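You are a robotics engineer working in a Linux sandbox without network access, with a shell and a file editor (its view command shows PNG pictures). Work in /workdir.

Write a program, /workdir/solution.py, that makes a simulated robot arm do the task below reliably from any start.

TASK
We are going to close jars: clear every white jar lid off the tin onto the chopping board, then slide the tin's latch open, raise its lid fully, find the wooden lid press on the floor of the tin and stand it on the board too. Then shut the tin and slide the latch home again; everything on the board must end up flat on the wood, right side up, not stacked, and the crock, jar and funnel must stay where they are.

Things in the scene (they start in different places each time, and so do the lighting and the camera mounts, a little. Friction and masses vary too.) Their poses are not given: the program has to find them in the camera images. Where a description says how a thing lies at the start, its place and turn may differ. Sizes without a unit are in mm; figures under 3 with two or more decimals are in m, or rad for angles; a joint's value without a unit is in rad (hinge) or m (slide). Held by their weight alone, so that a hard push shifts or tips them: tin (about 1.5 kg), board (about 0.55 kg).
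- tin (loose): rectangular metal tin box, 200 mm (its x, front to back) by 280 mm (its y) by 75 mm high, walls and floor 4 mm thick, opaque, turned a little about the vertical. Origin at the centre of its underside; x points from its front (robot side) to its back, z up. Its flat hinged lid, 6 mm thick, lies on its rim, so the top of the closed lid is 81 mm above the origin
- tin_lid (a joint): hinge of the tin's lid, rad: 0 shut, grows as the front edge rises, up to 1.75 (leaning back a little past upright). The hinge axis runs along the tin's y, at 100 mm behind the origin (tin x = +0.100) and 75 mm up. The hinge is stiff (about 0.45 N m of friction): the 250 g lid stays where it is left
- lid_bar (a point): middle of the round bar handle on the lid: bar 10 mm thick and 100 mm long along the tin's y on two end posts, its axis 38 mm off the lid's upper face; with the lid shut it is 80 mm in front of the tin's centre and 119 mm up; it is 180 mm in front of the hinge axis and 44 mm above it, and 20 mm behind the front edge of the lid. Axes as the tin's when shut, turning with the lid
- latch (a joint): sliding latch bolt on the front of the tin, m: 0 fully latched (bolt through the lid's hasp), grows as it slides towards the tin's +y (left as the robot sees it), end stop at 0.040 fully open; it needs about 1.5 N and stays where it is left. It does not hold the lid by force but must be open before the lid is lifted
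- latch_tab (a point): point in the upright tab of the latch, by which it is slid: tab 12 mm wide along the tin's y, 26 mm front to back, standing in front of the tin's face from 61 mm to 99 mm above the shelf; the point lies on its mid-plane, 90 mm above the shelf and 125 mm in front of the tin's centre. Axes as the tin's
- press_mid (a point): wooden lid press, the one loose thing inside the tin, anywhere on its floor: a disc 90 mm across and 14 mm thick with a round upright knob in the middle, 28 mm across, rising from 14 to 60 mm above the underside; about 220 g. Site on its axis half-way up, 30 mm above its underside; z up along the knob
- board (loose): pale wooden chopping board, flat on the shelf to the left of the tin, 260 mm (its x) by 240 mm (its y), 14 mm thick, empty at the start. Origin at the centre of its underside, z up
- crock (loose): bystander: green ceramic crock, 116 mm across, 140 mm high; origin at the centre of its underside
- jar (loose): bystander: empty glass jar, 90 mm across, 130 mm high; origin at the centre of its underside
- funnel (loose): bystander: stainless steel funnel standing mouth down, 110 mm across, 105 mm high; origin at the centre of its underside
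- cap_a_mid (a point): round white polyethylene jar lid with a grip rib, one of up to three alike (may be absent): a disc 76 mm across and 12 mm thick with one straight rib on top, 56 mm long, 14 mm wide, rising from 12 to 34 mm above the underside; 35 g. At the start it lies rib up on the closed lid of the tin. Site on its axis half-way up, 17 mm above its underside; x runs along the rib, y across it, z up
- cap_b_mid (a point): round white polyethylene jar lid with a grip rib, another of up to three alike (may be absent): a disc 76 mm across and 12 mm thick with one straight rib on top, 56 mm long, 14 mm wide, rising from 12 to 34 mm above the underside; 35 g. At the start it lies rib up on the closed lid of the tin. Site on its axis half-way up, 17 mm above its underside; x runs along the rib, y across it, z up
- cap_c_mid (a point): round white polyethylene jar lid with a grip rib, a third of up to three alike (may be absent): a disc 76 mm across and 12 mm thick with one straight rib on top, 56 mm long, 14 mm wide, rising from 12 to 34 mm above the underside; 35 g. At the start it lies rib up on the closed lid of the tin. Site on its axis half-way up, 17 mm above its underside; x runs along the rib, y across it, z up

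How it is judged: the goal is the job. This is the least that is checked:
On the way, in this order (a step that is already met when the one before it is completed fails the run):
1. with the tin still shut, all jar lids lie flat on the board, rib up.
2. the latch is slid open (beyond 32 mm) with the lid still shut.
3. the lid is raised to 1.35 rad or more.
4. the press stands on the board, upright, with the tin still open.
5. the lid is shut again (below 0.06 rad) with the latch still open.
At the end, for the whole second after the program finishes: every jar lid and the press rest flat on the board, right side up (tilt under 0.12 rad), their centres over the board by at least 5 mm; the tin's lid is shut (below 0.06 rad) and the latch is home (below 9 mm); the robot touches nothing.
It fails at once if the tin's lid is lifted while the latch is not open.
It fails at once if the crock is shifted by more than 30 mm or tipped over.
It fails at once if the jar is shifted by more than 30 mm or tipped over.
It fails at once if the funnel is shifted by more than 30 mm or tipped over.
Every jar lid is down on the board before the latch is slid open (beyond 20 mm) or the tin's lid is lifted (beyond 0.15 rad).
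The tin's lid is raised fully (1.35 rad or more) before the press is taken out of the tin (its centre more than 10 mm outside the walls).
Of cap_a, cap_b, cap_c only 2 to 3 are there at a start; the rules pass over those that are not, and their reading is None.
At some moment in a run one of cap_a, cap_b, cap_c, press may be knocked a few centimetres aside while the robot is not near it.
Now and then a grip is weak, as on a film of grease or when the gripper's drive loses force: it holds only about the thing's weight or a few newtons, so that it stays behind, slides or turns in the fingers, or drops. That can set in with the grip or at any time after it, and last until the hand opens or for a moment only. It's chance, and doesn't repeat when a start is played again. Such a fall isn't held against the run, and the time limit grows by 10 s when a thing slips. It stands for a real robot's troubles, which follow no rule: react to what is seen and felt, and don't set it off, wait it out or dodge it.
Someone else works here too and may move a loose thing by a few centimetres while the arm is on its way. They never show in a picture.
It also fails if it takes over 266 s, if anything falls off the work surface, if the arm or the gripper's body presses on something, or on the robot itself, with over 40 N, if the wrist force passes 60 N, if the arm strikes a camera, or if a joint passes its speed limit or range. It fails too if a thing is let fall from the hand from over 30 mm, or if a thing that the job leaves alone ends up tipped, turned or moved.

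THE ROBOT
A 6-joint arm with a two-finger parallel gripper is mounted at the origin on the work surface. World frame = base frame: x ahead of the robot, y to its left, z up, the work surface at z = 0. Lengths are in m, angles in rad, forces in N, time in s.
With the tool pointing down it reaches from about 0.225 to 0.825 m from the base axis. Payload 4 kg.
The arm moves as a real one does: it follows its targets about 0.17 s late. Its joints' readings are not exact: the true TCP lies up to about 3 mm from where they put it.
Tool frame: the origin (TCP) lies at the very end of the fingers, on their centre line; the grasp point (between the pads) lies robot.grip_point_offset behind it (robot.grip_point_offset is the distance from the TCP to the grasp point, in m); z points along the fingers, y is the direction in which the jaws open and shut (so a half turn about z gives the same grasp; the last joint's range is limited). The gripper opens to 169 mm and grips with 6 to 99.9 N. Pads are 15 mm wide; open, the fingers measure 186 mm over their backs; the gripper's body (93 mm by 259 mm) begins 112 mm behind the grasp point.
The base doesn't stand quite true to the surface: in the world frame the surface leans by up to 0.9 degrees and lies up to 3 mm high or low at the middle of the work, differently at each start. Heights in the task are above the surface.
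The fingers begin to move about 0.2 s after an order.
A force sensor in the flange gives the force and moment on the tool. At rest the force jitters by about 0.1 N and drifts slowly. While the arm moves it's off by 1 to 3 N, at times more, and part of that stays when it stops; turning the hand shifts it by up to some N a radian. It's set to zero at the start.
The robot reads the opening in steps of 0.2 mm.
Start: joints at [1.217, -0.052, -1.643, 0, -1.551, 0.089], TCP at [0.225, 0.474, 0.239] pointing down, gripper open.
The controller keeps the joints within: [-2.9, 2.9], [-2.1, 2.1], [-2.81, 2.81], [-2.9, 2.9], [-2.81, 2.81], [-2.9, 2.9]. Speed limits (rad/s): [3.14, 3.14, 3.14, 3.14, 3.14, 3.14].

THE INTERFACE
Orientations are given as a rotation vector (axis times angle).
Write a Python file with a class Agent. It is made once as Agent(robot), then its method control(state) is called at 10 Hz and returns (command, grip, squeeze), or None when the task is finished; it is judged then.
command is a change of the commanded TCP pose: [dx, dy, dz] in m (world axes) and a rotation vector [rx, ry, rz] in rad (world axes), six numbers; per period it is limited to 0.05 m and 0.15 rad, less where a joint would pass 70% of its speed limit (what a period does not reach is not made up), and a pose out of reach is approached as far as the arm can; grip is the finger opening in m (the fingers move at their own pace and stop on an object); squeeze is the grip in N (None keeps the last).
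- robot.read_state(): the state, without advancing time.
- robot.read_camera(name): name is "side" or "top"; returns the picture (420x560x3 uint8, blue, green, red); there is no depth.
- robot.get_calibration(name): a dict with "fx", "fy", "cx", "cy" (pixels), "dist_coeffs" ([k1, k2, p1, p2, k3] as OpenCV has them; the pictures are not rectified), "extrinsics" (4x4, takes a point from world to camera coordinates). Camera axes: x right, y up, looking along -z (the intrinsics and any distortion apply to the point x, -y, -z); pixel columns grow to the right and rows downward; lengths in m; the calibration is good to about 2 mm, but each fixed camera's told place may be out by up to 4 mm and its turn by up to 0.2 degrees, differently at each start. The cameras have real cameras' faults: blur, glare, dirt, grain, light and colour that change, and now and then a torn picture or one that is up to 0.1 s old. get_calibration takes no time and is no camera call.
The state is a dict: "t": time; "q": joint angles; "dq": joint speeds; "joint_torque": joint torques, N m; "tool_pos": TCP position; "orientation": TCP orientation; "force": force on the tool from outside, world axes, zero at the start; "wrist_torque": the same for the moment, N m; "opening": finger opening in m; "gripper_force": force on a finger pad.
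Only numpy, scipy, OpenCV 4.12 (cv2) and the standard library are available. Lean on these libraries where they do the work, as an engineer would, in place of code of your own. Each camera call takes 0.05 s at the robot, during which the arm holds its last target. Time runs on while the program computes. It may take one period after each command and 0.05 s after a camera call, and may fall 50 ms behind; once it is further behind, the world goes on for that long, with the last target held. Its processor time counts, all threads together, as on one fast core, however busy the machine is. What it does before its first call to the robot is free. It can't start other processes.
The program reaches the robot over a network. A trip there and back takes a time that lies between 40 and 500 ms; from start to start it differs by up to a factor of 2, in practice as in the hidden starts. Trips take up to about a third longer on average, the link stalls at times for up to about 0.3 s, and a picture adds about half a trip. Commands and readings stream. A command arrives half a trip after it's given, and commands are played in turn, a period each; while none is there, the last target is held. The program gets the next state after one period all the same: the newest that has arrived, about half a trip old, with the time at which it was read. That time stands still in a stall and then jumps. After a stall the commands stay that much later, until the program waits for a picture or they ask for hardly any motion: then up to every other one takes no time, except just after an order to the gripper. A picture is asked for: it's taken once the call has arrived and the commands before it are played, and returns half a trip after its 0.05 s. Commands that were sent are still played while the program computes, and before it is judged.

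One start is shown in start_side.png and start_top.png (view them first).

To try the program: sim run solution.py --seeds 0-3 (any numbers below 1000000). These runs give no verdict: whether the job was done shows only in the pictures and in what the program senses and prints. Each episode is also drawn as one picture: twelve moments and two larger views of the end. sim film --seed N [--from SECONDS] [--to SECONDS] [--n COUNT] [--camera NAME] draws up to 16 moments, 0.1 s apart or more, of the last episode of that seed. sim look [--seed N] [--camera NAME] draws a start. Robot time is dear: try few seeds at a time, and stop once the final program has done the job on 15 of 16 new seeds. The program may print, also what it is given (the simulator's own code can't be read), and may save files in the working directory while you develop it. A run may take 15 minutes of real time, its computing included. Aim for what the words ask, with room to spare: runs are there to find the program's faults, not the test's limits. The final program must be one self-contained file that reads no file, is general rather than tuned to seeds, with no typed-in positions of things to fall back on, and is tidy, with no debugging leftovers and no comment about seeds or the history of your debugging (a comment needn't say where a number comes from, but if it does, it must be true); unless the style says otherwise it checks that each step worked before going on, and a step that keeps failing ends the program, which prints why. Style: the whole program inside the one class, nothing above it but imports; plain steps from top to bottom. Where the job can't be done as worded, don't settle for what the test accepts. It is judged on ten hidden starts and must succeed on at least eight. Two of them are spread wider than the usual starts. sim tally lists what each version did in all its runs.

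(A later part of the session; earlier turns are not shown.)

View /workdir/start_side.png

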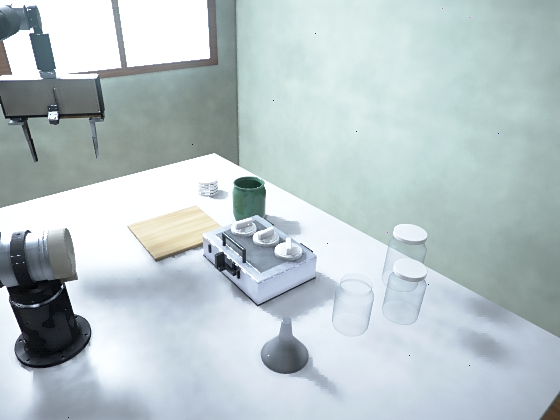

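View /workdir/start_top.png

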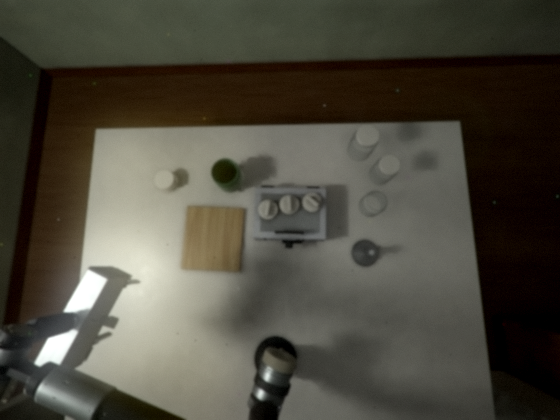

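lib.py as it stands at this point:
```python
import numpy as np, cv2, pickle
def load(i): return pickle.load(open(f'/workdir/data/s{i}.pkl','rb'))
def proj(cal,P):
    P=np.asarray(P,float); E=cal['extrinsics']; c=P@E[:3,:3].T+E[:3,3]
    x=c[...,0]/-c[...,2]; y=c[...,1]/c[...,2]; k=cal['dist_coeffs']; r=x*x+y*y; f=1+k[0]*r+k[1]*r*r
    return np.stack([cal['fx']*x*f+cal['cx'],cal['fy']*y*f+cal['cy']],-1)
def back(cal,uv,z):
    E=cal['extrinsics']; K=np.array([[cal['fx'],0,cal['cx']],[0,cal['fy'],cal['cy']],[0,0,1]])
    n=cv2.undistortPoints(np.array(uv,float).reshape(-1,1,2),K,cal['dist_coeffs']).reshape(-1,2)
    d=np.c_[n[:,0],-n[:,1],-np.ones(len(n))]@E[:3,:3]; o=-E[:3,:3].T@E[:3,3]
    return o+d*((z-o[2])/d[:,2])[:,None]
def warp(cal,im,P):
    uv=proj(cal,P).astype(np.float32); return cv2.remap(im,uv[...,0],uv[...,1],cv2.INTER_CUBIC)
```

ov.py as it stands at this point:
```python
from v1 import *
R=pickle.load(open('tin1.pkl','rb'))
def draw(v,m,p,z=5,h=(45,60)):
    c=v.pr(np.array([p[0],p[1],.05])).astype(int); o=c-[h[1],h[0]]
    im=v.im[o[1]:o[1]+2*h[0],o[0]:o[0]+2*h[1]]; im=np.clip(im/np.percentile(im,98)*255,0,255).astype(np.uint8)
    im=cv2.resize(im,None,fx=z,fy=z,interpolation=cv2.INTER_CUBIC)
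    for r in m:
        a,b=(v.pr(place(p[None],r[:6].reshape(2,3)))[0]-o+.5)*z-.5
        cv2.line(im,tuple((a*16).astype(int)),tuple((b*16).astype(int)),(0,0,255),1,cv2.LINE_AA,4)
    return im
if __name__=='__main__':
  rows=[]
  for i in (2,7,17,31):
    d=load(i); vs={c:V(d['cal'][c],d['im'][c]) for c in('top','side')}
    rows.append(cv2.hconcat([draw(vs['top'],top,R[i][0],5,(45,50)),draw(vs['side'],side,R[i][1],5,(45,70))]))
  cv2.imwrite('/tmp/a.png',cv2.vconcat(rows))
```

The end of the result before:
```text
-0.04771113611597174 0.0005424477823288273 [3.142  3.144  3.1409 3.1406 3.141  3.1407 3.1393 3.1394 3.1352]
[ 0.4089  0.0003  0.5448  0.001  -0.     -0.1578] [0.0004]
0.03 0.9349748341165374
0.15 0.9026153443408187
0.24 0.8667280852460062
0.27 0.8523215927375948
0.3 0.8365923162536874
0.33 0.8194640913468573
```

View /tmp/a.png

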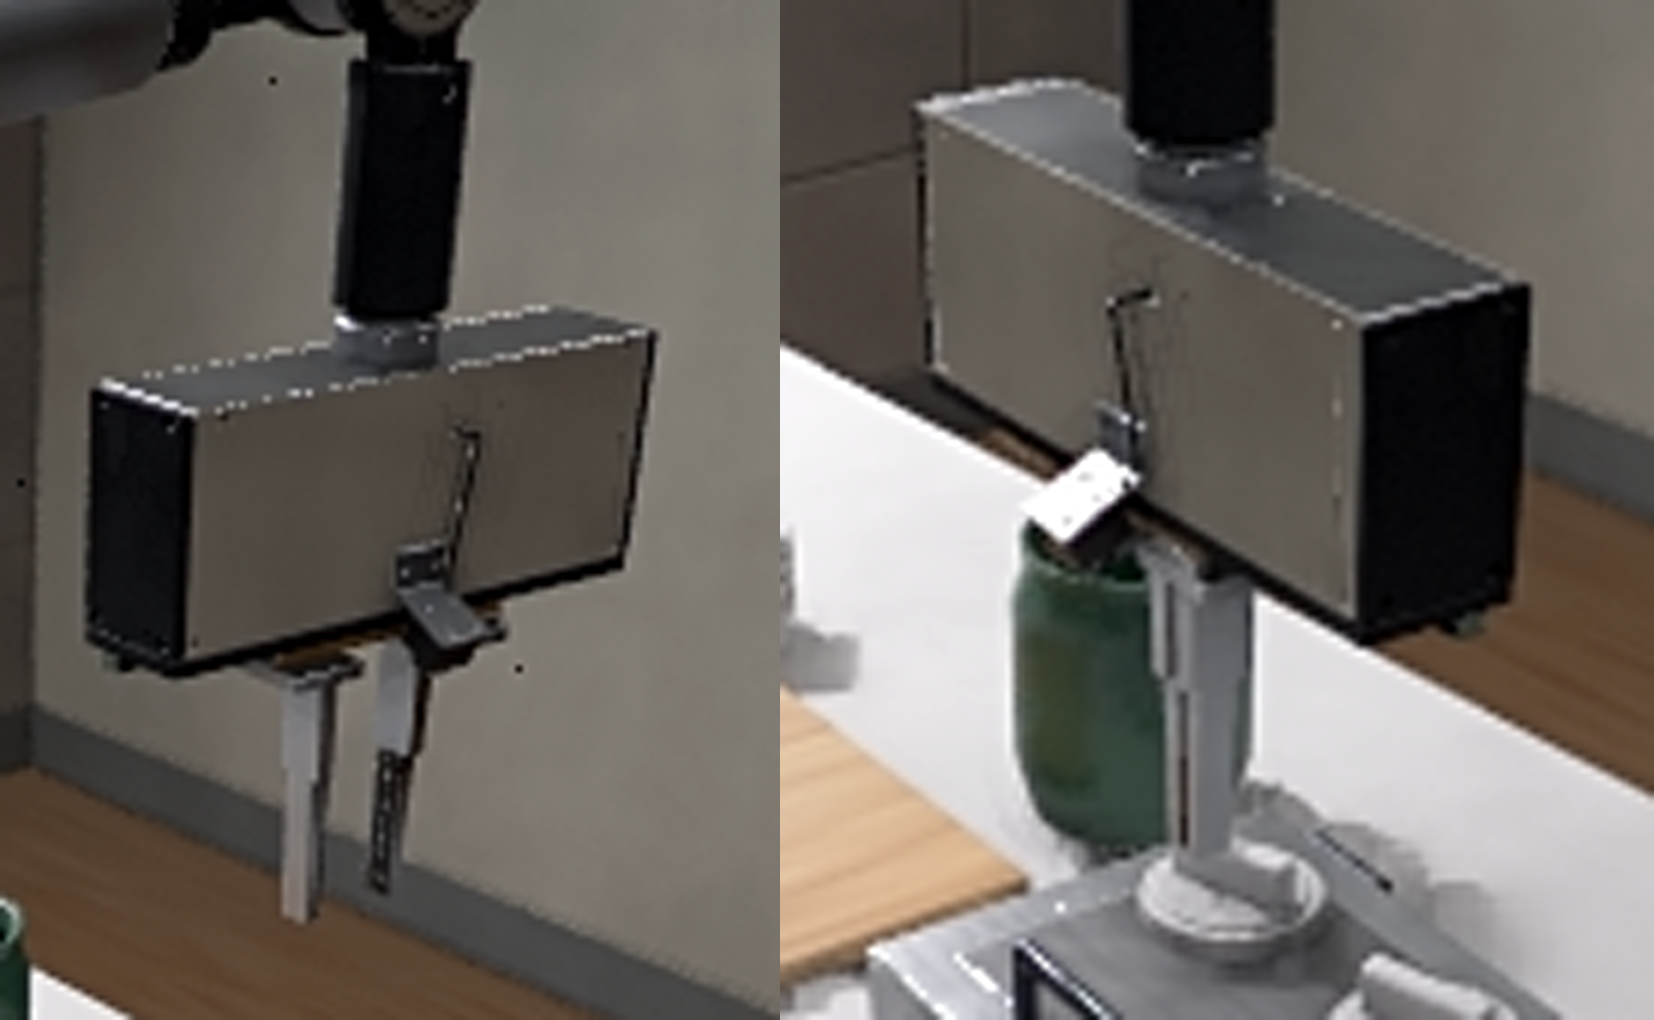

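```bash
cd /workdir; cat > solution.py <<'E'
from types import SimpleNamespace

import cv2
import numpy as np
from scipy.spatial.transform import Rotation


class Agent:
    """Clears the jar lids (caps) off the tin, takes the press out of it and shuts it again.

    The job is a generator that yields one command per period. Every step looks, acts and looks
    again until the pictures show it done. Things are found by matching line models of them to both
    cameras. A pose is (x, y, yaw, z of the underside), z counted from the work surface.
    """

    PERIOD = 0.1
    TRIES = 5
    PARK = np.array([0.26, 0.15, 0.20])     # the arm hides nothing from either camera here
    UP = np.array([0.0, 0.0, 1.0])

    TIN_HALF, TIN_TOP, TIN_FLOOR = np.array([0.100, 0.140]), 0.081, 0.004
    BOARD_HALF, BOARD_TOP = np.array([0.130, 0.120]), 0.014
    HINGE = np.array([0.100, 0.0, 0.075])
    BAR = np.array([-0.080, 0.0, 0.119])
    LID_RAISED, LATCH_OPEN = 1.70, 0.040
    # Places on the board in the order of use: those far from the tin first, the last for the press.
    SLOTS = np.array([[0.060, 0.056], [-0.060, 0.056], [0.060, -0.056], [-0.060, -0.056]])

    # width: of the rib or knob; hold: fingertips above the underside; lean: forward tilt of the hand,
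    # which keeps its body off the raised lid; carry: underside above the surface on the way.
    CAP = dict(name="cap", radius=0.038, height=0.034, width=0.014, opening=0.046, hold=0.018,
               squeeze=20, lean=0.0, carry=0.135)
    PRESS = dict(name="press", radius=0.045, height=0.060, width=0.028, opening=0.054, hold=0.026,
                 squeeze=35, lean=0.25, carry=0.115)

    def __init__(self, robot):
        self.robot = robot
        self.build_models()
        self.steps = self.job()
        self.state = self.pos = self.rot = None
        self.grip, self.squeeze = 0.046, 20
        self.views = {}
        self.side_shifts = []               # (place, how far the side camera sees it off the top camera)
        self.bias = np.zeros(3)             # from what the cameras see to where the hand finds it
        self.tin = self.board = None
        self.lid = self.latch = 0.0
        self.items = []

    def control(self, state):
        self.state = state
        try:
            return next(self.steps), self.grip, self.squeeze
        except StopIteration:
            print("Done.")
        except RuntimeError as reason:
            print(f"Stopped: {reason}.")
        return None

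    # ------------------------------------------------------------------ the job

    def job(self):
        yield from self.survey()
        yield from self.bring_to_board(self.items)
        yield from self.set_latch(self.LATCH_OPEN)
        yield from self.set_lid(self.LID_RAISED)
        press = yield from self.find_press()
        yield from self.bring_to_board([press])
        yield from self.set_lid(0.0)
        yield from self.set_latch(0.0)
        yield from self.bring_to_board(self.items)

    def survey(self):
        """Find the tin, the board and the caps."""
        yield from self.park()
        for _ in range(self.TRIES):
            self.take_pictures("top", "side")
            if self.find_tin_and_board():
                self.items = self.find_caps()
                if len(self.items) >= 2:
                    return
            yield from self.wait(5)
        raise RuntimeError("the tin, the board and at least two jar lids could not be made out")

    def bring_to_board(self, items):
        """Move these things until each is seen lying well on the board."""
        for _ in range(self.TRIES + 2 * len(items)):
            todo = [item for item in items if not self.lies_well(item)]
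            if not todo:
                return
            item = max(todo, key=lambda item: item.pose[1])
            if item.seen and (yield from self.pick(item)):
                yield from self.put_down(item)
            yield from self.look()
        if not all(self.lies_well(item) for item in items):
            raise RuntimeError(f"a {item.name} could not be {'put on the board' if item.seen else 'found'}")

    def set_latch(self, goal):
        """Slide the latch until it is seen at this end."""
        for _ in range(self.TRIES):
            pushed = yield from self.push_latch(goal)
            yield from self.look()
            if pushed and abs(self.latch - goal) < 0.006:
                return
        raise RuntimeError(f"the latch stays at {self.latch * 1000:.0f} mm, not {goal * 1000:.0f} mm")

    def set_lid(self, goal):
        """Swing the lid until it is seen at this angle."""
        for _ in range(self.TRIES):
            if self.lid < 0.15 and self.latch < self.LATCH_OPEN - 0.007:
                yield from self.set_latch(self.LATCH_OPEN)
            yield from self.swing_lid(goal)
            yield from self.look()
            if abs(self.lid - goal) < (0.10 if goal else 0.03):
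                return
        raise RuntimeError(f"the lid stays at {self.lid:.2f} rad, not {goal:.2f} rad")

    def find_press(self):
        press = SimpleNamespace(**self.PRESS, pose=self.tin.copy(), seen=False)
        self.items.append(press)
        for _ in range(self.TRIES):
            self.track_items()
            if press.seen:
                return press
            yield from self.look()
        raise RuntimeError("the press could not be made out in the tin")

    def lies_well(self, item):
        """Seen wholly on the board, and not on or under another thing."""
        return (item.seen and self.inside(self.board, self.BOARD_HALF - item.radius + 0.005, item.pose)
                and self.room(item, item.pose) > -0.004)

    def room(self, item, places):
        """The gap to the nearest other thing if the item stood at these places."""
        gaps = [np.linalg.norm(places[..., :2] - other.pose[:2], axis=-1) - item.radius - other.radius
                for other in self.items if other is not item]
        return np.min(gaps, axis=0)

    def free_slot(self, item):
        """The item's slot on the board, or the nearest place with room if that is taken."""
        placed = sum(self.lies_well(other) for other in self.items if other is not item)
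        slot = self.SLOTS[-1 if item.name == "press" else min(placed, 2)]
        offsets = self.grid(np.zeros(4), (0.072, 0.064, 0), (0.004, 0.004, 1))[:, :3]
        places = self.to_world(self.board, offsets)
        merit = 5 * np.minimum(self.room(item, places), 0.025) - np.linalg.norm(offsets[:, :2] - slot, axis=1)
        return np.r_[places[merit.argmax(), :2], self.board[2], self.BOARD_TOP]

    # ------------------------------------------------------------------ handling

    def pick(self, item):
        """Grip a cap by its rib or the press by its knob. True if it is in the hand."""
        in_tin = item.pose[3] == self.TIN_FLOOR
        yaw = item.pose[2] if item.name == "cap" else self.tin[2]
        rot = self.hand((yaw + np.pi / 2) % np.pi - np.pi / 2, item.lean, self.tin[2])
        grasp = self.reach(item.pose, [0, 0, item.hold])
        if in_tin:                          # keep the outer finger off the side wall
            x, y = self.to_local(self.tin, item.pose)
            grasp = self.reach(self.tin, [x, np.clip(y, -0.085, 0.085), self.TIN_FLOOR + item.hold])
        back = -rot.apply(self.UP)
        rib = item.height - item.hold

        self.grip, self.squeeze = item.opening, item.squeeze
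        yield from self.travel(grasp + back * (rib + 0.050), rot, item.carry + item.hold)
        if (yield from self.disturbed(item)):
            return False
        yield from self.move(grasp + back * (rib + 0.012), speed=0.10)
        touch = yield from self.feel(grasp, 0.020)
        if touch is not None:
            if touch[2] > grasp[2] + 0.007:
                return False
            yield from self.move(touch + back * 0.004)
        if not (yield from self.close_on(item.width)):
            yield from self.open_to(max(item.opening, self.state["opening"] + 0.010))
            return False
        return True

    def put_down(self, item):
        """Carry the held thing to the board and lower it until it touches."""
        def lost():
            return self.state["opening"] < item.width / 2

        yaw = self.board[2]
        rot = self.hand(yaw, item.lean, yaw)
        height = item.carry + item.hold
        for _ in range(self.TRIES):
            slot = self.free_slot(item)
            rest = self.reach(slot, [0, 0, item.hold])
            yield from self.travel(rest + self.UP * 0.045, rot, height, stop=lost)
            if lost() or not (yield from self.disturbed(item, held=True)):
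                break
            yield from self.look(held=item)
        else:
            raise RuntimeError("the board keeps moving")
        if not lost():
            yield from self.move(rest + self.UP * 0.028, speed=0.10)
            yield from self.feel(rest - self.UP * 0.012, 0.020, creep=0.020, holding=True, stop=lost)
        item.pose[:2] = (self.state["tool_pos"] - self.bias)[:2]
        yield from self.open_to(item.opening)

    def push_latch(self, goal):
        """Straddle the tab and push it with one finger as far as its end stop. True if it got there."""
        way = 1 if goal else -1
        gap = 0.016

        def tab(travel, rise=0.0):
            return self.reach(self.tin, [-0.127, travel, 0.084 + rise])

        self.grip, self.squeeze = 0.012 + 2 * gap, 20
        yield from self.travel(tab(self.latch, 0.060), self.hand(self.tin[2]), 0.160)
        if (yield from self.disturbed()):
            return False
        yield from self.move(tab(self.latch, 0.027), speed=0.10)
        if (yield from self.feel(tab(self.latch), 0.020)) is not None:
            return False

        # The tin slides under little more than the latch needs, so the end stop shows
        # only as a small rise of the pad's force over what the sliding took.
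        places, forces = [], []

        def at_end():
            if self.state["gripper_force"] < 0.2:
                return False
            places.append(self.state["tool_pos"])
            forces.append(self.state["gripper_force"])
            slid = np.linalg.norm(places[-1] - places[0])
            return slid > self.LATCH_OPEN or (slid > 0.006 and forces[-1] > 1.3 * np.median(forces) + 0.05)

        end = tab(goal + way * (gap + 0.010))
        yield from self.feel(end, 0.016, creep=0.020, pad_limit=5.0, stop=at_end)
        yield from self.move(self.pos + (tab(0) - tab(way * gap)), speed=0.05)
        return len(places) > 0

    def swing_lid(self, goal):
        """Grip the bar and lead it along its arc, letting it turn between the pads."""
        lean = 0.12                         # brings the raised bar well within reach
        rot = self.hand(self.tin[2] + np.pi / 2, lean, self.tin[2])
        back = -rot.apply(self.UP)
        ahead = rot.apply([0.0, 1.0, 0.0])

        def grasp(angle):
            return self.reach(self.tin, self.on_lid(self.BAR, angle)) - back * 0.018

        def lost():
            return self.state["opening"] < 0.005

        start, first = self.lid, self.lid < 0.05
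        self.grip, self.squeeze = (0.040 if first else 0.027), 12
        hover = grasp(start) + back * 0.070
        yield from self.travel(hover, rot, hover[2])
        if (yield from self.disturbed()):
            return
        yield from self.move(grasp(start) + back * 0.050, speed=0.10)
        if (yield from self.feel(grasp(start), 0.025)) is None:
            if first:                       # touch the bar, so that gripping it does not drag the tin
                touch = yield from self.feel(grasp(start) + ahead * 0.027, 0.012, creep=0.020)
                if touch is not None:
                    miss = (touch - grasp(start)) @ ahead - (self.state["opening"] - 0.010) / 2
                    self.bias[:2] += miss * ahead[:2]
                yield from self.move(grasp(start), speed=0.05)
                yield from self.settle()
            if (yield from self.close_on(0.010)):
                end = goal or min(start, 0.10)
                rest_force = self.state["force"]
                for u in self.ease(abs(end - start) / 0.30):
                    if lost() or np.linalg.norm(self.state["force"] - rest_force) > 20:
                        break
                    self.lid = start + (end - start) * u
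                    yield self.command(grasp(self.lid))
                else:
                    yield from self.settle()
                    if not goal:
                        yield from self.feel(grasp(0.0) - self.UP * 0.025, 0.015, creep=0.033,
                                             holding=True, limit=5.0, stop=lost)
                        self.lid = 0.0
            yield from self.open_to(0.027)
        yield from self.move(self.pos + back * 0.075, speed=0.12)

    # ------------------------------------------------------------------ moving

    def reach(self, pose, point):
        """Where the hand has to go for a point of a thing."""
        return self.to_world(pose, np.array(point)) + self.bias

    @staticmethod
    def hand(yaw, lean=0.0, towards=0.0):
        """Pointing down with the jaws across yaw, then tilted to point a little towards a heading."""
        tilt = Rotation.from_rotvec(lean * np.array([np.sin(towards), -np.cos(towards), 0]))
        return tilt * Rotation.from_euler("xz", [np.pi, yaw])

    def command(self, pos, rot=None):
        rot = self.rot if rot is None else rot
        change = np.r_[pos - self.pos, (rot * self.rot.inv()).as_rotvec()]
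        self.pos, self.rot = pos, rot
        return change

    def ease(self, seconds):
        """Fractions of a way, one per period, starting and ending gently."""
        u = np.linspace(0, 1, int(seconds / self.PERIOD) + 4)[1:]
        return u * u * (3 - 2 * u)

    def wait(self, periods):
        for _ in range(periods):
            yield np.zeros(6)

    def settle(self):
        """Wait for the arm to catch up with its target."""
        for _ in range(20):
            yield np.zeros(6)
            if np.linalg.norm(self.state["tool_pos"] - self.pos) < 0.003 and abs(self.state["dq"]).max() < 0.03:
                return

    def move(self, pos, rot=None, speed=0.25, stop=lambda: False):
        start_pos, start_rot = self.pos, self.rot
        turn = np.zeros(3) if rot is None else (rot * start_rot.inv()).as_rotvec()
        for u in self.ease(max(np.linalg.norm(pos - start_pos) / speed, np.linalg.norm(turn) / 0.8)):
            if stop():
                return
            yield self.command(start_pos + (pos - start_pos) * u, Rotation.from_rotvec(turn * u) * start_rot)

    def travel(self, pos, rot, height, stop=lambda: False):
        """Up to the given height at least, across, and down."""
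        height = max(height, pos[2])
        if self.pos[2] < height - 0.005:
            yield from self.move(np.r_[self.pos[:2], height], speed=0.16, stop=stop)
        yield from self.move(np.r_[pos[:2], height], rot, stop=stop)
        if pos[2] < height - 0.005:
            yield from self.move(pos, speed=0.18, stop=stop)

    def park(self, lean=0.0):
        """Withdraw out of the cameras' way and take the target from the arm's readings anew."""
        if self.pos is not None:
            height = max(self.PARK[2], self.pos[2])
        else:
            self.pos, self.rot = self.state["tool_pos"], Rotation.from_rotvec(self.state["orientation"])
            height = self.pos[2]
        yield from self.travel(np.r_[self.PARK[:2], height], self.hand(0.0, lean), height)
        yield from self.settle()

    def feel(self, goal, speed, creep=0.0, holding=False, limit=3.0, pad_limit=0.2, stop=lambda: False):
        """Move slowly to a goal, slower still within creep of it. On a touch, give way and return its place."""
        yield from self.settle()
        rest_force = np.zeros(3)
        for _ in range(3):
            rest_force += self.state["force"] / 3
            yield np.zeros(6)
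        way = (goal - self.pos) / np.linalg.norm(goal - self.pos)
        arriving = 0
        while arriving < 12:
            force = self.state["force"] - rest_force
            if (-force @ way > limit or np.linalg.norm(force) > 3 * limit or stop()
                    or (not holding and self.state["gripper_force"] > pad_limit)):
                touch = self.state["tool_pos"]
                yield self.command(self.pos + way * ((touch - self.pos) @ way))
                return touch
            left = (goal - self.pos) @ way
            step = min(left, (speed if left > creep else 0.007) * self.PERIOD)
            if left < 1e-6:
                arriving += 4 if (goal - self.state["tool_pos"]) @ way < 0.002 else 1
            yield self.command(self.pos + way * step)
        return None

    def fingers_stopped(self):
        openings = [self.state["opening"]]
        while len(openings) < 8 or (np.ptp(openings[-3:]) > 0.0005 and len(openings) < 25):
            yield np.zeros(6)
            openings.append(self.state["opening"])

    def close_on(self, width):
        """Grip. True if the fingers stop at this width."""
        self.grip = 0.0
        yield from self.fingers_stopped()
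        return -0.002 < self.state["opening"] - width < 0.005

    def open_to(self, opening):
        self.grip = opening
        yield from self.fingers_stopped()

    # ------------------------------------------------------------------ seeing

    def look(self, held=None):
        """Park, and find everything again near where it was."""
        yield from self.park(held.lean if held else 0.0)
        self.pos, self.rot = self.state["tool_pos"], Rotation.from_rotvec(self.state["orientation"])
        self.take_pictures("top", "side")
        self.tin, _ = self.search(self.tin_model(), self.tin, 0.06, 0.24)
        self.lid = self.measure_lid()
        self.tin, _ = self.search(self.tin_model(), self.tin, 0.012, 0.04)
        self.lid = self.measure_lid()
        self.latch = self.measure_latch()
        self.board, _ = self.search(self.board_model, self.board, 0.06, 0.24)
        self.track_items(held)
        yield np.zeros(6)

    def disturbed(self, item=None, held=False):
        """A last glance from the side, where the hand hides little: has anything below it been moved?"""
        yield from self.settle()
        self.take_pictures("side", count=2)
        if held or (item and item.pose[3] == self.BOARD_TOP):
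            things = [(self.board_model, self.board, 0.16)]
        else:
            things = [(self.tin_model(), self.tin, 0.16)]
        near = [other for other in self.items if other is not item and other.pose[3] == self.BOARD_TOP]
        for thing in near if held else [item] if item else []:
            things.append((self.item_model(thing), thing.pose, 0.5))
        moved = False
        for model, pose, turn in things:
            found, best = self.search(model, pose, 0.048, turn)
            _, there = self.search(model, pose, 0.004, 0.04)
            moved |= np.linalg.norm(found[:2] - pose[:2]) > 0.008 and best > there + 0.10
        yield np.zeros(6)
        return moved

    def find_tin_and_board(self):
        """Search the arm's reach from the top, then tie the side camera to the top one at both things."""
        self.side_shifts, shifts = [], []

        def find(model, centre, span):
            top, side = ([part for part in model if part.camera == name] for name in ("top", "side"))
            poses = self.grid(centre, span, (0.008, 0.008, 0.08))
            pose, score = self.search(top, poses[self.match(top, poses).argmax()], 0.008, 0.08)
            from_side, _ = self.search(side, pose, 0.024, 0.04)
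            shifts.append((pose[:2], (from_side - pose)[:2]))
            return pose, score

        self.tin, tin_score = find(self.tin_model(), np.array([0.55, 0, 0, 0]), (0.22, 0.40, 0.48))
        left = self.tin + [0, 0.40, 0, 0]
        self.board, board_score = find(self.board_model, left, (0.22, 0.20, 0.56))
        self.side_shifts = shifts
        self.latch = self.measure_latch()
        return min(tin_score, board_score) > 0.2

    def find_caps(self):
        """Up to three caps on the shut lid."""
        places = self.grid(self.tin, (0.16, 0.16, 0), (0.004, 0.004, 1))
        places = places[self.inside(self.tin, self.TIN_HALF, places)]
        caps = [SimpleNamespace(**self.CAP) for _ in range(3)]
        for cap, (pose, score) in zip(caps, self.best_items(caps[0], places, 3)):
            cap.pose, cap.seen = pose, score > 0.45
        return [cap for cap in caps if cap.seen]

    def track_items(self, held=None):
        """Find the caps and the press again around the places where they were last."""
        for name in ("cap", "press"):
            items = [item for item in self.items if item.name == name and item is not held]
            if not items:
                continue
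            places = np.vstack([self.grid(item.pose, (0.112, 0.112, 0), (0.004, 0.004, 1)) for item in items])
            for pose, score in self.best_items(items[0], places, len(items)):
                item = min(items, key=lambda item: np.linalg.norm(item.pose[:2] - pose[:2]))
                items = [other for other in items if other is not item]
                item.seen = score > 0.3
                if item.seen:
                    item.pose = pose

    def best_items(self, item, places, count):
        """The best (pose, score) matches of a cap or the press, resting on whatever is at each place."""
        places = places.copy()
        places[:, 2] = 0
        places[:, 3] = np.select(
            [self.inside(self.tin, self.TIN_HALF, places), self.inside(self.board, self.BOARD_HALF, places)],
            [self.TIN_TOP if self.lid < 0.3 else self.TIN_FLOOR, self.BOARD_TOP])
        model = self.item_model(item)
        scores = self.match([part for part in model if part.round], places)
        matches = []
        for _ in range(count + 3):
            place = places[scores.argmax()]
            matches.append(self.search(model, place, 0.004, np.pi / 2 if item.name == "cap" else 0))
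            scores[np.linalg.norm(places[:, :2] - place[:2], axis=1) < 0.05] = -1
        return sorted(matches, key=lambda match: -match[1])[:count]

    def measure_lid(self):
        angles = np.arange(0, 1.76, 0.01)
        scores = []
        for angle in angles:
            bar, outline = (self.match(self.turned(model, angle), self.tin[None])[0]
                            for model in (self.bar_model, self.outline_model))
            scores.append(bar + outline * min(1, angle / 0.4))      # a shut lid's outline is just the rim's
        return angles[np.argmax(scores)]

    def measure_latch(self):
        travels = np.arange(-0.006, 0.047, 0.001)
        poses = np.tile(self.tin, (len(travels), 1))
        poses[:, :2] = self.to_world(self.tin, np.outer(travels, [0, 1, 0]))[:, :2]
        return travels[self.match(self.tab_model, poses).argmax()]

    def take_pictures(self, *cameras, count=3):
        """Keep, per camera, the projection and the directions of the edges in brightness and in warmth."""
        self.views = {}
        for camera in cameras:
            c = self.robot.get_calibration(camera)
            lens = np.array([[c["fx"], 0, c["cx"]], [0, c["fy"], c["cy"]], [0, 0, 1]])
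            picture = np.median([self.robot.read_camera(camera) for _ in range(count)], axis=0)
            blue, green, red = cv2.split(cv2.undistort(np.float32(picture), lens, c["dist_coeffs"]) + 12)
            self.views[camera] = dict(projection=np.float32(lens @ np.diag([1, -1, -1]) @ c["extrinsics"][:3]),
                                      bright=self.edges(np.log(blue + green), 0.7),
                                      warm=self.edges(np.log(red / blue), 1.0))

    @staticmethod
    def edges(plane, blur):
        """The gradient, its length levelled off so that faint and harsh edges count about alike."""
        plane = cv2.GaussianBlur(plane, (0, 0), blur)
        dx, dy = cv2.Sobel(plane, -1, 1, 0, scale=0.25), cv2.Sobel(plane, -1, 0, 1, scale=0.25)
        length = cv2.magnitude(dx, dy) + 0.06
        return cv2.merge([dx / length, dy / length])

    def search(self, model, pose, shift, turn):
        """The best pose within a shift and a turn of this one, and its score, from coarse to fine."""
        span = np.array([shift, shift, turn])
        step = np.array([0.004, 0.004, max(0.04, turn / 6 if turn < 1 else 0.1)])
        for _ in range(4):
            poses = self.grid(pose, span, step)
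            scores = self.match(model, poses)
            pose, span, step = poses[scores.argmax()], np.minimum(span, step), step / 2
        return pose, scores.max()

    def match(self, model, poses):
        """How well the pictures' edges run along a model's strokes at each pose: 1 at best, about 0 by chance."""
        if len(poses) > 4000:
            return np.concatenate([self.match(model, some) for some in np.array_split(poses, len(poses) // 2000)])
        parts = [part for part in model if part.camera in self.views]
        total = 0
        for part in parts:
            view, seen_at = self.views[part.camera], poses.astype(np.float32)
            if part.camera == "side" and self.side_shifts:
                places, shifts = np.array(self.side_shifts).swapaxes(0, 1)
                seen_at[:, :2] += shifts[np.linalg.norm(poses[:, None, :2] - places, axis=2).argmin(axis=1)]
            a, b = (cv2.perspectiveTransform(self.to_world(seen_at[:, None], ends), view["projection"])
                    for ends in part.ends)
            along = (b - a) / np.linalg.norm(b - a, axis=2, keepdims=True)
            across = along[..., ::-1] * np.float32([1, -1])
            a, b = a + across * part.offset, b + across * part.offset
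            edges = [cv2.remap(view[part.plane], a + (b - a) * u, None, cv2.INTER_LINEAR) for u in (0.17, 0.5, 0.83)]
            rise = np.einsum("ijk,ijk->ij", sum(edges), across) / 3
            stray = sum(abs(np.einsum("ijk,ijk->ij", edge, along)) for edge in edges) / 3
            total += (np.where(part.signed, rise, abs(rise)) - stray / 2) @ part.weights
        return total / sum(part.weights.sum() for part in parts)

    @staticmethod
    def grid(pose, span, step):
        axes = [np.arange(-round(s / d), round(s / d) + 1) * d for s, d in zip(span, step)]
        return pose + np.stack(np.meshgrid(*axes, 0, indexing="ij"), axis=-1).reshape(-1, 4)

    @staticmethod
    def to_world(pose, points):
        (x, y, yaw, z), (px, py, pz) = np.moveaxis(pose, -1, 0), np.moveaxis(points, -1, 0)
        cos, sin = np.cos(yaw), np.sin(yaw)
        return np.stack([x + cos * px - sin * py, y + sin * px + cos * py, z + pz], axis=-1)

    @staticmethod
    def to_local(pose, places):
        cos, sin = np.cos(pose[2]), np.sin(pose[2])
        return (places[..., :2] - pose[:2]) @ np.array([[cos, -sin], [sin, cos]])

    def inside(self, pose, half_size, places):
        return (abs(self.to_local(pose, places)) < half_size).all(axis=-1)

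    def on_lid(self, points, angle):
        """Points of the shut lid, in the tin's frame, once it is raised."""
        return (points - self.HINGE) @ cv2.Rodrigues(np.array([0.0, angle, 0.0]))[0].T + self.HINGE

    # ------------------------------------------------------------------ what things look like

    def turned(self, model, angle):
        return [SimpleNamespace(**{**vars(part), "ends": np.float32(self.on_lid(part.ends, angle))}) for part in model]

    def tin_model(self):
        lid = self.outline_model + (self.bar_model + self.markings_model if self.lid < 0.6 else [])
        return self.body_model + self.turned(lid, self.lid)

    def item_model(self, item):
        return self.cap_model if item.name == "cap" else self.press_model

    def build_models(self):
        """Line models in mm. An edge may be of either sign, a step rises to its left, a line is dark."""
        def strokes(corners, signed, offset):
            found = []
            for a, b in zip(corners, corners[1:]):
                cuts = np.linspace(a, b, max(1, round(np.linalg.norm(np.subtract(b, a)) / 40)) + 1)
                found += [(*p, *q, signed, offset) for p, q in zip(cuts, cuts[1:])]
            return found

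        def edge(*corners):
            return strokes(corners, False, 0)

        def step(*corners):
            return strokes(corners, True, 0)

        def line(a, b, half_width=1.5):     # in pixels
            return strokes((a, b), True, half_width) + strokes((b, a), True, half_width)

        def arc(radius, z, start=0.0, end=2 * np.pi):
            angles = np.linspace(start, end, round(abs(end - start) / 0.4) + 1)
            return [(radius * np.cos(angle), radius * np.sin(angle), z) for angle in angles]

        def part(camera, weight, rows, plane="bright", round=True):
            rows = np.float32(rows)
            return SimpleNamespace(camera=camera, plane=plane, round=round, signed=rows[:, 6] > 0,
                                   ends=np.stack([rows[:, :3], rows[:, 3:6]]) / 1000, offset=rows[:, 7:],
                                   weights=np.full(len(rows), weight / len(rows), np.float32))

        self.body_model = [
            part("top", 0.6, edge((100, 140, 76), (-100, 140, 76), (-100, -139, 76), (100, -139, 76))),
            part("side", 1.0, line((-100, -141, 2), (100, -141, 2), 1.2) + line((-101, -140, 3), (-101, -40, 3), 1.2)
                 + line((-101, 140, 4), (-101, 90, 4), 1.2)
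                 + line((-103, 91, 45), (-103, 91, 66)) + line((-103, -58, 45), (-103, -58, 66))),
            part("side", 0.4, edge((100, -140, 8), (100, -140, 72)) + edge((-100, 139, 8), (-100, 139, 72))
                 + edge((-100, 140, 76), (-100, -140, 76), (100, -140, 76)))]
        outline = edge((100, 140, 79), (-100, 140, 79), (-100, -140, 79), (100, -140, 79))
        self.outline_model = [part("top", 0.5, outline), part("side", 0.5, outline)]
        self.bar_model = [
            part("top", 0.5, line((-80, -50, 119), (-80, 50, 119))),
            part("side", 0.7, line((-80, -48, 117), (-80, 48, 117)) + line((-80, -50, 112), (-80, -50, 85))
                 + line((-80, 49, 112), (-80, 49, 85)))]
        self.markings_model = [
            part("top", 0.4, line((103, -110, 78), (103, -65, 78)) + line((103, 65, 78), (103, 110, 78))),
            part("top", 0.5, edge((-75, 114, 81), (-5, 114, 81)) + edge((-75, -114, 81), (-5, -114, 81))
                 + edge((-84, 53, 119), (-76, 53, 119)) + edge((-84, -53, 119), (-76, -53, 119)))]
        self.tab_model = [
            part("top", 1.0, line((-136, 0, 85), (-118, 0, 85), 2.5)),
            part("side", 1.0, step((-138, 6, 62), (-138, 6, 97), (-114, 6, 99)))]

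        board = [(130, 120, 14), (-130, 120, 14), (-130, -120, 14), (130, -120, 14), (130, 120, 14)]
        from_side = [(130, 0, 14), (130, 120, 14), (-130, 120, 14)], [(-130, 120, 0), (-130, -120, 0), (0, -120, 0)]
        self.board_model = [part("top", 1.0, step(*board), "warm"),
                            part("side", 1.0, step(*from_side[0]) + step(*from_side[1]), "warm")]

        far, near = (-0.5, 2.6), (2.7, 5.7)
        rib_top = sum((edge((-24, y, 23), (0, y, 23), (24, y, 23)) for y in (-12, -6, 0, 6, 12)), [])
        rib_side = sum((edge((-26, y, z), (26, y, z)) for y in (-7, 7) for z in (12, 33)), [])
        rib_ends = sum((edge((x, -7, 14), (x, -7, 33), (x, 7, 33), (x, 7, 14)) for x in (-28, 28)), [])
        self.cap_model = [
            part("top", 1.0, step(*arc(38, 10))),
            part("side", 1.0, edge(*arc(38, 11)) + edge(*arc(38, 1))),
            part("top", 0.5, rib_top, round=False),
            part("side", 0.4, rib_side, round=False), part("side", 0.2, rib_ends, round=False)]
        self.press_model = [
            part("top", 1.0, step(*arc(45, 12)), "warm"),
            part("top", 0.5, edge(*arc(45, 12))),
            part("side", 0.5, edge(*arc(45, 13, *far)) + edge(*arc(45, 1, *near))),
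            part("side", 0.5, edge(*arc(14, 60)))]
E
cat > devtail.py <<'E'


import pickle, time, os
_Base = Agent
class Agent(_Base):
    def __init__(s, robot):
        s.log=[]; s.shots=[]; s.ev=[]; s.frames=[]; s.tag=''
        class R:
            def get_calibration(_,c): return robot.get_calibration(c)
            def read_camera(_,c):
                im=robot.read_camera(c); s.frames.append((c,im)); return im
        s.cal={c:robot.get_calibration(c) for c in('top','side')}
        super().__init__(R()); s.id=time.time_ns(); print('ID',s.id)
    def say(s,*a):
        s.ev.append(f"{s.state['t']:.1f} "+' '.join(str(x) for x in a))
    def control(s,st):
        try: out=super().control(st)
        except Exception:
            import traceback; traceback.print_exc(); s.say(traceback.format_exc()); out=None
        s.log.append(dict(st,cmd=s.pos,grip=s.grip,tag=s.tag,lid=s.lid))
        if out is None or st['t']>262:
            pickle.dump(dict(log=s.log,shots=s.shots,ev=s.ev,cal=s.cal),open(f'/workdir/runs/{s.id}.pkl','wb'))
        return out
    def snap(s,kind,**k):
        import copy
        s.shots.append(dict(kind=kind,t=s.state['t'],frames=s.frames,after=copy.deepcopy(dict(tin=s.tin,board=s.board,lid=s.lid,latch=s.latch,items=s.items,side_shifts=s.side_shifts)),**k)); s.frames=[]
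    def keep(s):
        import copy
        return copy.deepcopy(dict(tin=s.tin,board=s.board,lid=s.lid,latch=s.latch,items=s.items,side_shifts=s.side_shifts))
    def tell(s,w):
        f=lambda p:'(%.0f %.0f %.0f %.0f)'%(p[0]*1e3,p[1]*1e3,np.degrees(p[2]),p[3]*1e3)
        s.say(w,len(s.shots)-1,'tin',f(s.tin),'board',f(s.board),'lid %.2f latch %.0f'%(s.lid,s.latch*1e3),*[i.name[0]+f(i.pose)+('' if i.seen else '?') for i in s.items])
    def survey(s):
        yield from super().survey(); s.snap('survey'); s.tell('survey')
    def look(s,held=None):
        s.tag='look'; b=s.keep(); yield from super().look(held); s.snap('look',before=b,held=[i is held for i in s.items]); s.tell('look')
    def disturbed(s,item=None,held=False):
        r=yield from super().disturbed(item,held); s.snap('glance',item=[i is item for i in s.items],held=held,result=r)
        if r: s.say('DISTURBED',len(s.shots)-1)
        return r
    def pick(s,item):
        s.tag='pick'; r=yield from super().pick(item)
        if not r: s.say('PICK FAILED')
        return r
    def put_down(s,item):
        s.tag='put'; yield from super().put_down(item)
    def push_latch(s,g):
        s.tag='latch'; return (yield from super().push_latch(g))
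    def swing_lid(s,g):
        s.tag='lid'; r=yield from super().swing_lid(g); s.say('  bias',(s.bias*1e3).round(1),'shift',(s.side_shifts[0][1]*1e3).round(1)); return r
    def feel(s,goal,*a,**k):
        r=yield from super().feel(goal,*a,**k)
        if r is not None: s.say('  touch',s.tag,'from goal',((r-goal)*1e3).round(1),'op %.1f'%(s.state['opening']*1e3))
        elif k.get('holding') or k.get('stop'): s.say('  NO touch',s.tag,'op %.1f'%(s.state['opening']*1e3))
        return r
    def close_on(s,w):
        r=yield from super().close_on(w); s.say('  grip %.1f %.1fN'%(s.state['opening']*1e3,s.state['gripper_force']),'' if r else 'BAD'); return r
    def open_to(s,w):
        if s.state['opening']<.006: s.say('  LOST',s.tag)
        yield from super().open_to(w)
E
cat > go.sh <<'E'
#!/bin/bash
# usage: go.sh seeds
cd /workdir; mkdir -p runs; cat solution.py devtail.py > dev.py
sim run dev.py --seeds $1 > last.log
python3 - <<'P'
import re,os,pickle,sys
t=open('last.log').read()
for blk in re.split(r'(?m)^(?=seed \d+:)',t):
    m=re.match(r'seed (\d+):',blk)
    if not m: print(blk); continue
    print(re.sub(r'\(forces smoothed.*?\)|\n *ID \d+|\n *printed:','',blk).rstrip())
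    i=re.search(r'ID (\d+)',blk)
    if i and os.path.exists(f'runs/{i[1]}.pkl'):
        os.rename(f'runs/{i[1]}.pkl',f'runs/r{m[1]}.pkl')
        ev=pickle.load(open(f'runs/r{m[1]}.pkl','rb'))['ev']
        q=os.environ.get('Q')
        print('\n'.join(e for e in ev if not q or re.search('[A-Z]{3}|\?',e)))
P
E
chmod +x go.sh
cat > off.py <<'E'
import importlib,solution,time
from lib import *
from solution import Agent
np.set_printoptions(linewidth=220,suppress=True,precision=3)
class Fake:
    def __init__(s,cal,frames): s.cal=cal; s.set(frames)
    def set(s,frames): s.f={c:[im for k,im in frames if k==c] for c in('top','side')}; s.n={'top':0,'side':0}
    def get_calibration(s,c): return s.cal[c]
    def read_camera(s,c): s.n[c]+=1; return s.f[c][-s.n[c]%len(s.f[c])]
def start(i):
    d=load(i); a=Agent(Fake(d['cal'],[(c,im) for c in d['im'] for im in d['im'][c]])); a.take_pictures('top','side',count=2); return a
three={4,9,10,12,13,21,22,23,24,25,26}
if __name__=='__main__':
  from types import SimpleNamespace as NS
  for i in range(32):
    a=start(i); t=time.process_time(); ok=a.find_tin_and_board(); t1=time.process_time()
    pl=a.grid(a.tin,(.16,.16,0),(.004,.004,1)); pl=pl[a.inside(a.tin,a.TIN_HALF,pl)]
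    b=a.best_items(NS(**a.CAP),pl,4); t2=time.process_time(); lid=a.measure_lid()
    j,js=a.search(a.tin_model(),a.tin,.012,.04)
    print(i,ok,a.tin[:3],((j-a.tin)*1e3)[:3].round(),round(js,2),a.board[:3],[(s*1e3).round() for _,s in a.side_shifts],lid,round(a.latch*1e3),2+(i in three),np.array([s for _,s in b]).round(2),'%.1f %.1f'%(t1-t,t2-t1))
E
python3 off.py
```

```text
0 True [ 0.561 -0.006 -0.12 ] [0. 0. 5.] 0.59 [0.498 0.371 0.035] [array([-6.,  1.]), array([-1.,  8.])] 0.0 -4 2 [0.52 0.41 0.24 0.23] 0.5 0.1
1 True [0.56  0.025 0.1  ] [0. 0. 5.] 0.58 [ 0.475  0.341 -0.025] [array([ 4., -9.]), array([  7., -10.])] 0.0 -6 2 [0.5  0.45 0.2  0.2 ] 0.4 0.1
2 True [ 0.599 -0.116 -0.105] [ 0. -1.  5.] 0.66 [ 0.544  0.249 -0.065] [array([-1.,  7.]), array([ 3., 12.])] 0.0 -3 2 [0.62 0.57 0.27 0.21] 0.4 0.1
3 True [ 0.534 -0.168  0.005] [ 0.  0. 15.] 0.65 [ 0.46   0.184 -0.055] [array([-5.,  1.]), array([-3., -6.])] 0.0 -6 2 [0.55 0.53 0.23 0.22] 0.4 0.1
4 True [ 0.548 -0.147 -0.1  ] [0. 0. 0.] 0.72 [ 0.458  0.19  -0.055] [array([2., 8.]), array([2., 8.])] 0.0 -4 3 [0.53 0.53 0.47 0.22] 0.4 0.1
5 True [ 0.576 -0.114 -0.05 ] [0. 0. 0.] 0.69 [ 0.463  0.21  -0.075] [array([2., 2.]), array([4., 7.])] 0.0 -5 2 [0.47 0.45 0.2  0.16] 0.4 0.1
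6 True [ 0.549 -0.194 -0.025] [0. 0. 0.] 0.59 [ 0.499  0.165 -0.025] [array([1., 8.]), array([ 6., 12.])] 0.0 2 2 [0.55 0.51 0.2  0.19] 0.4 0.1
7 True [ 0.576 -0.046 -0.065] [0. 0. 0.] 0.64 [0.485 0.294 0.055] [array([-3.,  7.]), array([ 2., 15.])] 0.0 -3 2 [0.55 0.53 0.22 0.2 ] 0.5 0.1
8 True [ 0.612 -0.09   0.07 ] [0. 0. 5.] 0.7 [ 0.568  0.223 -0.02 ] [array([-3.,  0.]), array([-2., -3.])] 0.0 1 2 [0.51 0.48 0.25 0.24] 0.5 0.1
9 True [ 0.541 -0.151  0.06 ] [0. 0. 5.] 0.68 [0.46  0.224 0.065] [array([-7.,  7.]), array([-8.,  4.])] 0.01 -6 3 [0.48 0.46 0.44 0.18] 0.4 0.1
10 True [ 0.575 -0.098 -0.09 ] [0. 0. 5.] 0.64 [0.48  0.243 0.055] [array([-1., 10.]), array([ 4., 18.])] 0.0 2 3 [0.56 0.55 0.5  0.25] 0.5 0.1
11 True [ 0.528 -0.158 -0.11 ] [0. 0. 0.] 0.67 [ 0.454  0.207 -0.055] [array([7., 6.]), array([5., 1.])] 0.0 -6 2 [0.44 0.42 0.24 0.2 ] 0.5 0.1
12 True [ 0.597 -0.034 -0.08 ] [ 0.  0. 10.] 0.71 [ 0.528  0.274 -0.05 ] [array([-2., 10.]), array([-4.,  4.])] 0.01 -6 3 [0.5  0.48 0.43 0.26] 0.4 0.1
13 True [ 0.576 -0.14  -0.065] [0. 0. 5.] 0.7 [ 0.46   0.211 -0.085] [array([-4.,  5.]), array([-2.,  6.])] 0.01 -5 3 [0.51 0.46 0.46 0.27] 0.5 0.1
14 True [ 0.51  -0.171  0.09 ] [0. 0. 5.] 0.73 [0.426 0.18  0.04 ] [array([ 0., -2.]), array([ 1., -6.])] 0.0 -6 2 [0.63 0.55 0.23 0.19] 0.5 0.1
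15 True [ 0.532 -0.161 -0.105] [ 0.  0. -5.] 0.71 [ 0.453  0.149 -0.025] [array([-3., -6.]), array([ 1., -4.])] 0.0 -6 2 [0.51 0.51 0.27 0.21] 0.4 0.1
16 True [ 0.553 -0.044 -0.04 ] [0. 0. 5.] 0.71 [0.48  0.277 0.06 ] [array([4., 9.]), array([6., 7.])] 0.01 -4 2 [0.53 0.47 0.23 0.2 ] 0.5 0.1
17 True [ 0.539 -0.067 -0.025] [0. 0. 5.] 0.63 [0.431 0.289 0.02 ] [array([-0., -2.]), array([7., 6.])] 0.0 -6 2 [0.62 0.55 0.22 0.21] 0.5 0.1
18 True [ 0.571 -0.078 -0.105] [0. 0. 5.] 0.66 [0.53 0.26 0.02] [array([ 5., 11.]), array([ 5., 13.])] 0.0 -6 2 [0.48 0.4  0.26 0.21] 0.5 0.1
19 True [ 0.561 -0.151 -0.105] [0. 0. 5.] 0.71 [0.48 0.18 0.01] [array([-2.,  0.]), array([2., 4.])] 0.0 -6 2 [0.59 0.51 0.22 0.22] 0.5 0.1
20 True [ 0.597 -0.169  0.   ] [ 0.  0. 15.] 0.67 [0.529 0.155 0.085] [array([1., 7.]), array([-1., -3.])] 0.0 -2 2 [0.53 0.52 0.23 0.23] 0.5 0.1
21 True [ 0.599 -0.081 -0.1  ] [0. 0. 5.] 0.64 [ 0.518  0.282 -0.065] [array([-7., -3.]), array([-6., -8.])] 0.0 -5 3 [0.54 0.54 0.51 0.2 ] 0.5 0.1
22 True [ 0.577 -0.086  0.04 ] [ 0. -1.  5.] 0.55 [0.508 0.297 0.045] [array([-4.,  2.]), array([-1.,  1.])] 0.0 0 3 [0.56 0.54 0.51 0.23] 0.5 0.1
23 True [ 0.543 -0.155 -0.105] [ 0.  0. 20.] 0.67 [ 0.468  0.198 -0.055] [array([-7.,  6.]), array([-6.,  1.])] 0.0 -5 3 [0.54 0.54 0.48 0.23] 0.5 0.1
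24 True [ 0.582 -0.105  0.   ] [0. 0. 5.] 0.71 [ 0.522  0.247 -0.06 ] [array([ 0., -8.]), array([ 4., -5.])] 0.0 0 3 [0.58 0.53 0.53 0.23] 0.4 0.1
25 True [ 0.561 -0.117 -0.03 ] [ 0.  0. -5.] 0.74 [0.474 0.233 0.045] [array([8., 7.]), array([12., 12.])] 0.01 -6 3 [0.54 0.53 0.52 0.22] 0.5 0.1
26 True [ 0.545 -0.141  0.04 ] [ 0.  1. 15.] 0.69 [ 0.49   0.22  -0.055] [array([5., 4.]), array([ 3., -3.])] 0.0 -6 3 [0.5  0.49 0.43 0.19] 0.5 0.1
27 True [ 0.553 -0.165 -0.04 ] [0. 0. 5.] 0.6 [ 0.494  0.201 -0.045] [array([-10.,   3.]), array([-4.,  7.])] 0.0 -6 2 [0.54 0.52 0.23 0.21] 0.5 0.1
28 True [ 0.592 -0.118 -0.105] [0. 0. 5.] 0.63 [0.475 0.197 0.08 ] [array([-1.,  2.]), array([4., 1.])] 0.03 3 2 [0.55 0.55 0.27 0.25] 0.5 0.1
29 True [ 0.553 -0.068 -0.06 ] [0. 0. 5.] 0.69 [ 0.48   0.247 -0.015] [array([-1.,  2.]), array([ 0., -4.])] 0.0 -3 2 [0.53 0.47 0.21 0.2 ] 0.5 0.1
30 True [ 0.584 -0.116  0.025] [ 0.  0. 10.] 0.74 [ 0.539  0.245 -0.05 ] [array([5., 2.]), array([ 2., -2.])] 0.0 -6 2 [0.51 0.48 0.26 0.19] 0.4 0.1
31 True [ 0.567 -0.058 -0.01 ] [0. 0. 5.] 0.65 [ 0.485  0.285 -0.05 ] [array([-11.,   2.]), array([-12.,  -2.])] 0.0 -5 2 [0.52 0.46 0.21 0.21] 0.5 0.1
```

```bash
cd /workdir; sed -i 's/pose, score > 0.45/pose, score > 0.34/' solution.py; cat > t.py <<'E'
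from off import *
def img(a,c):
    cal=a.robot.cal[c]; return cal,np.mean(a.robot.f[c],0).astype(np.float32)
tiles=[];rows=[]
for i in range(32):
    a=start(i); a.find_tin_and_board(); M=a.tab_model; r=[]
    for p in M:
        a.tab_model=[p]; r.append(round(a.measure_latch()*1e3))
    rows.append(r)
    if i<24:
        t=[]
        for c in('top','side'):
            cal,im=img(a,c); tin=a.tin.copy()
            if c=='side': tin[:2]+=a.side_shifts[0][1]
            U,Y=np.mgrid[50:-50:-.8,60:-60:-.8]/1e3
            P=np.stack([U-.125,Y,0*U+.09],-1) if c=='top' else np.stack([0*U-.138,Y,U+.085],-1)
            w=warp(cal,im,a.to_world(tin,P)); w=np.clip(w/np.percentile(w,97)*255,0,255).astype(np.uint8)
            for y in(-6,6): 
                x=int((60-y)/.8); cv2.line(w,(x,100),(x,125),(0,0,255))
            t.append(w)
        tiles.append(cv2.hconcat(t))
print(np.array(rows).T)
cv2.imwrite('/tmp/a.png',cv2.vconcat([cv2.hconcat(tiles[i:i+4]) for i in range(0,24,4)]))
E
python3 t.py
```

View /tmp/a.png

```text
[[-1 -6  5  3 -4 -5  6 -1  4 -4  3 -3  3 -3 -3  4  1  5 -4  1  5  2  0  4  8 -6 -4  4  6  4 -6 -3]
 [-6 -5 -6 -6 -6 -6 -6 -6 -3 -6 -3 -6 -6 -6 -6 -6 -6 -6 -6 -6 -6 -6 -5 -5 -2 -6 -6 -3 -2 -6 46 -6]]
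```

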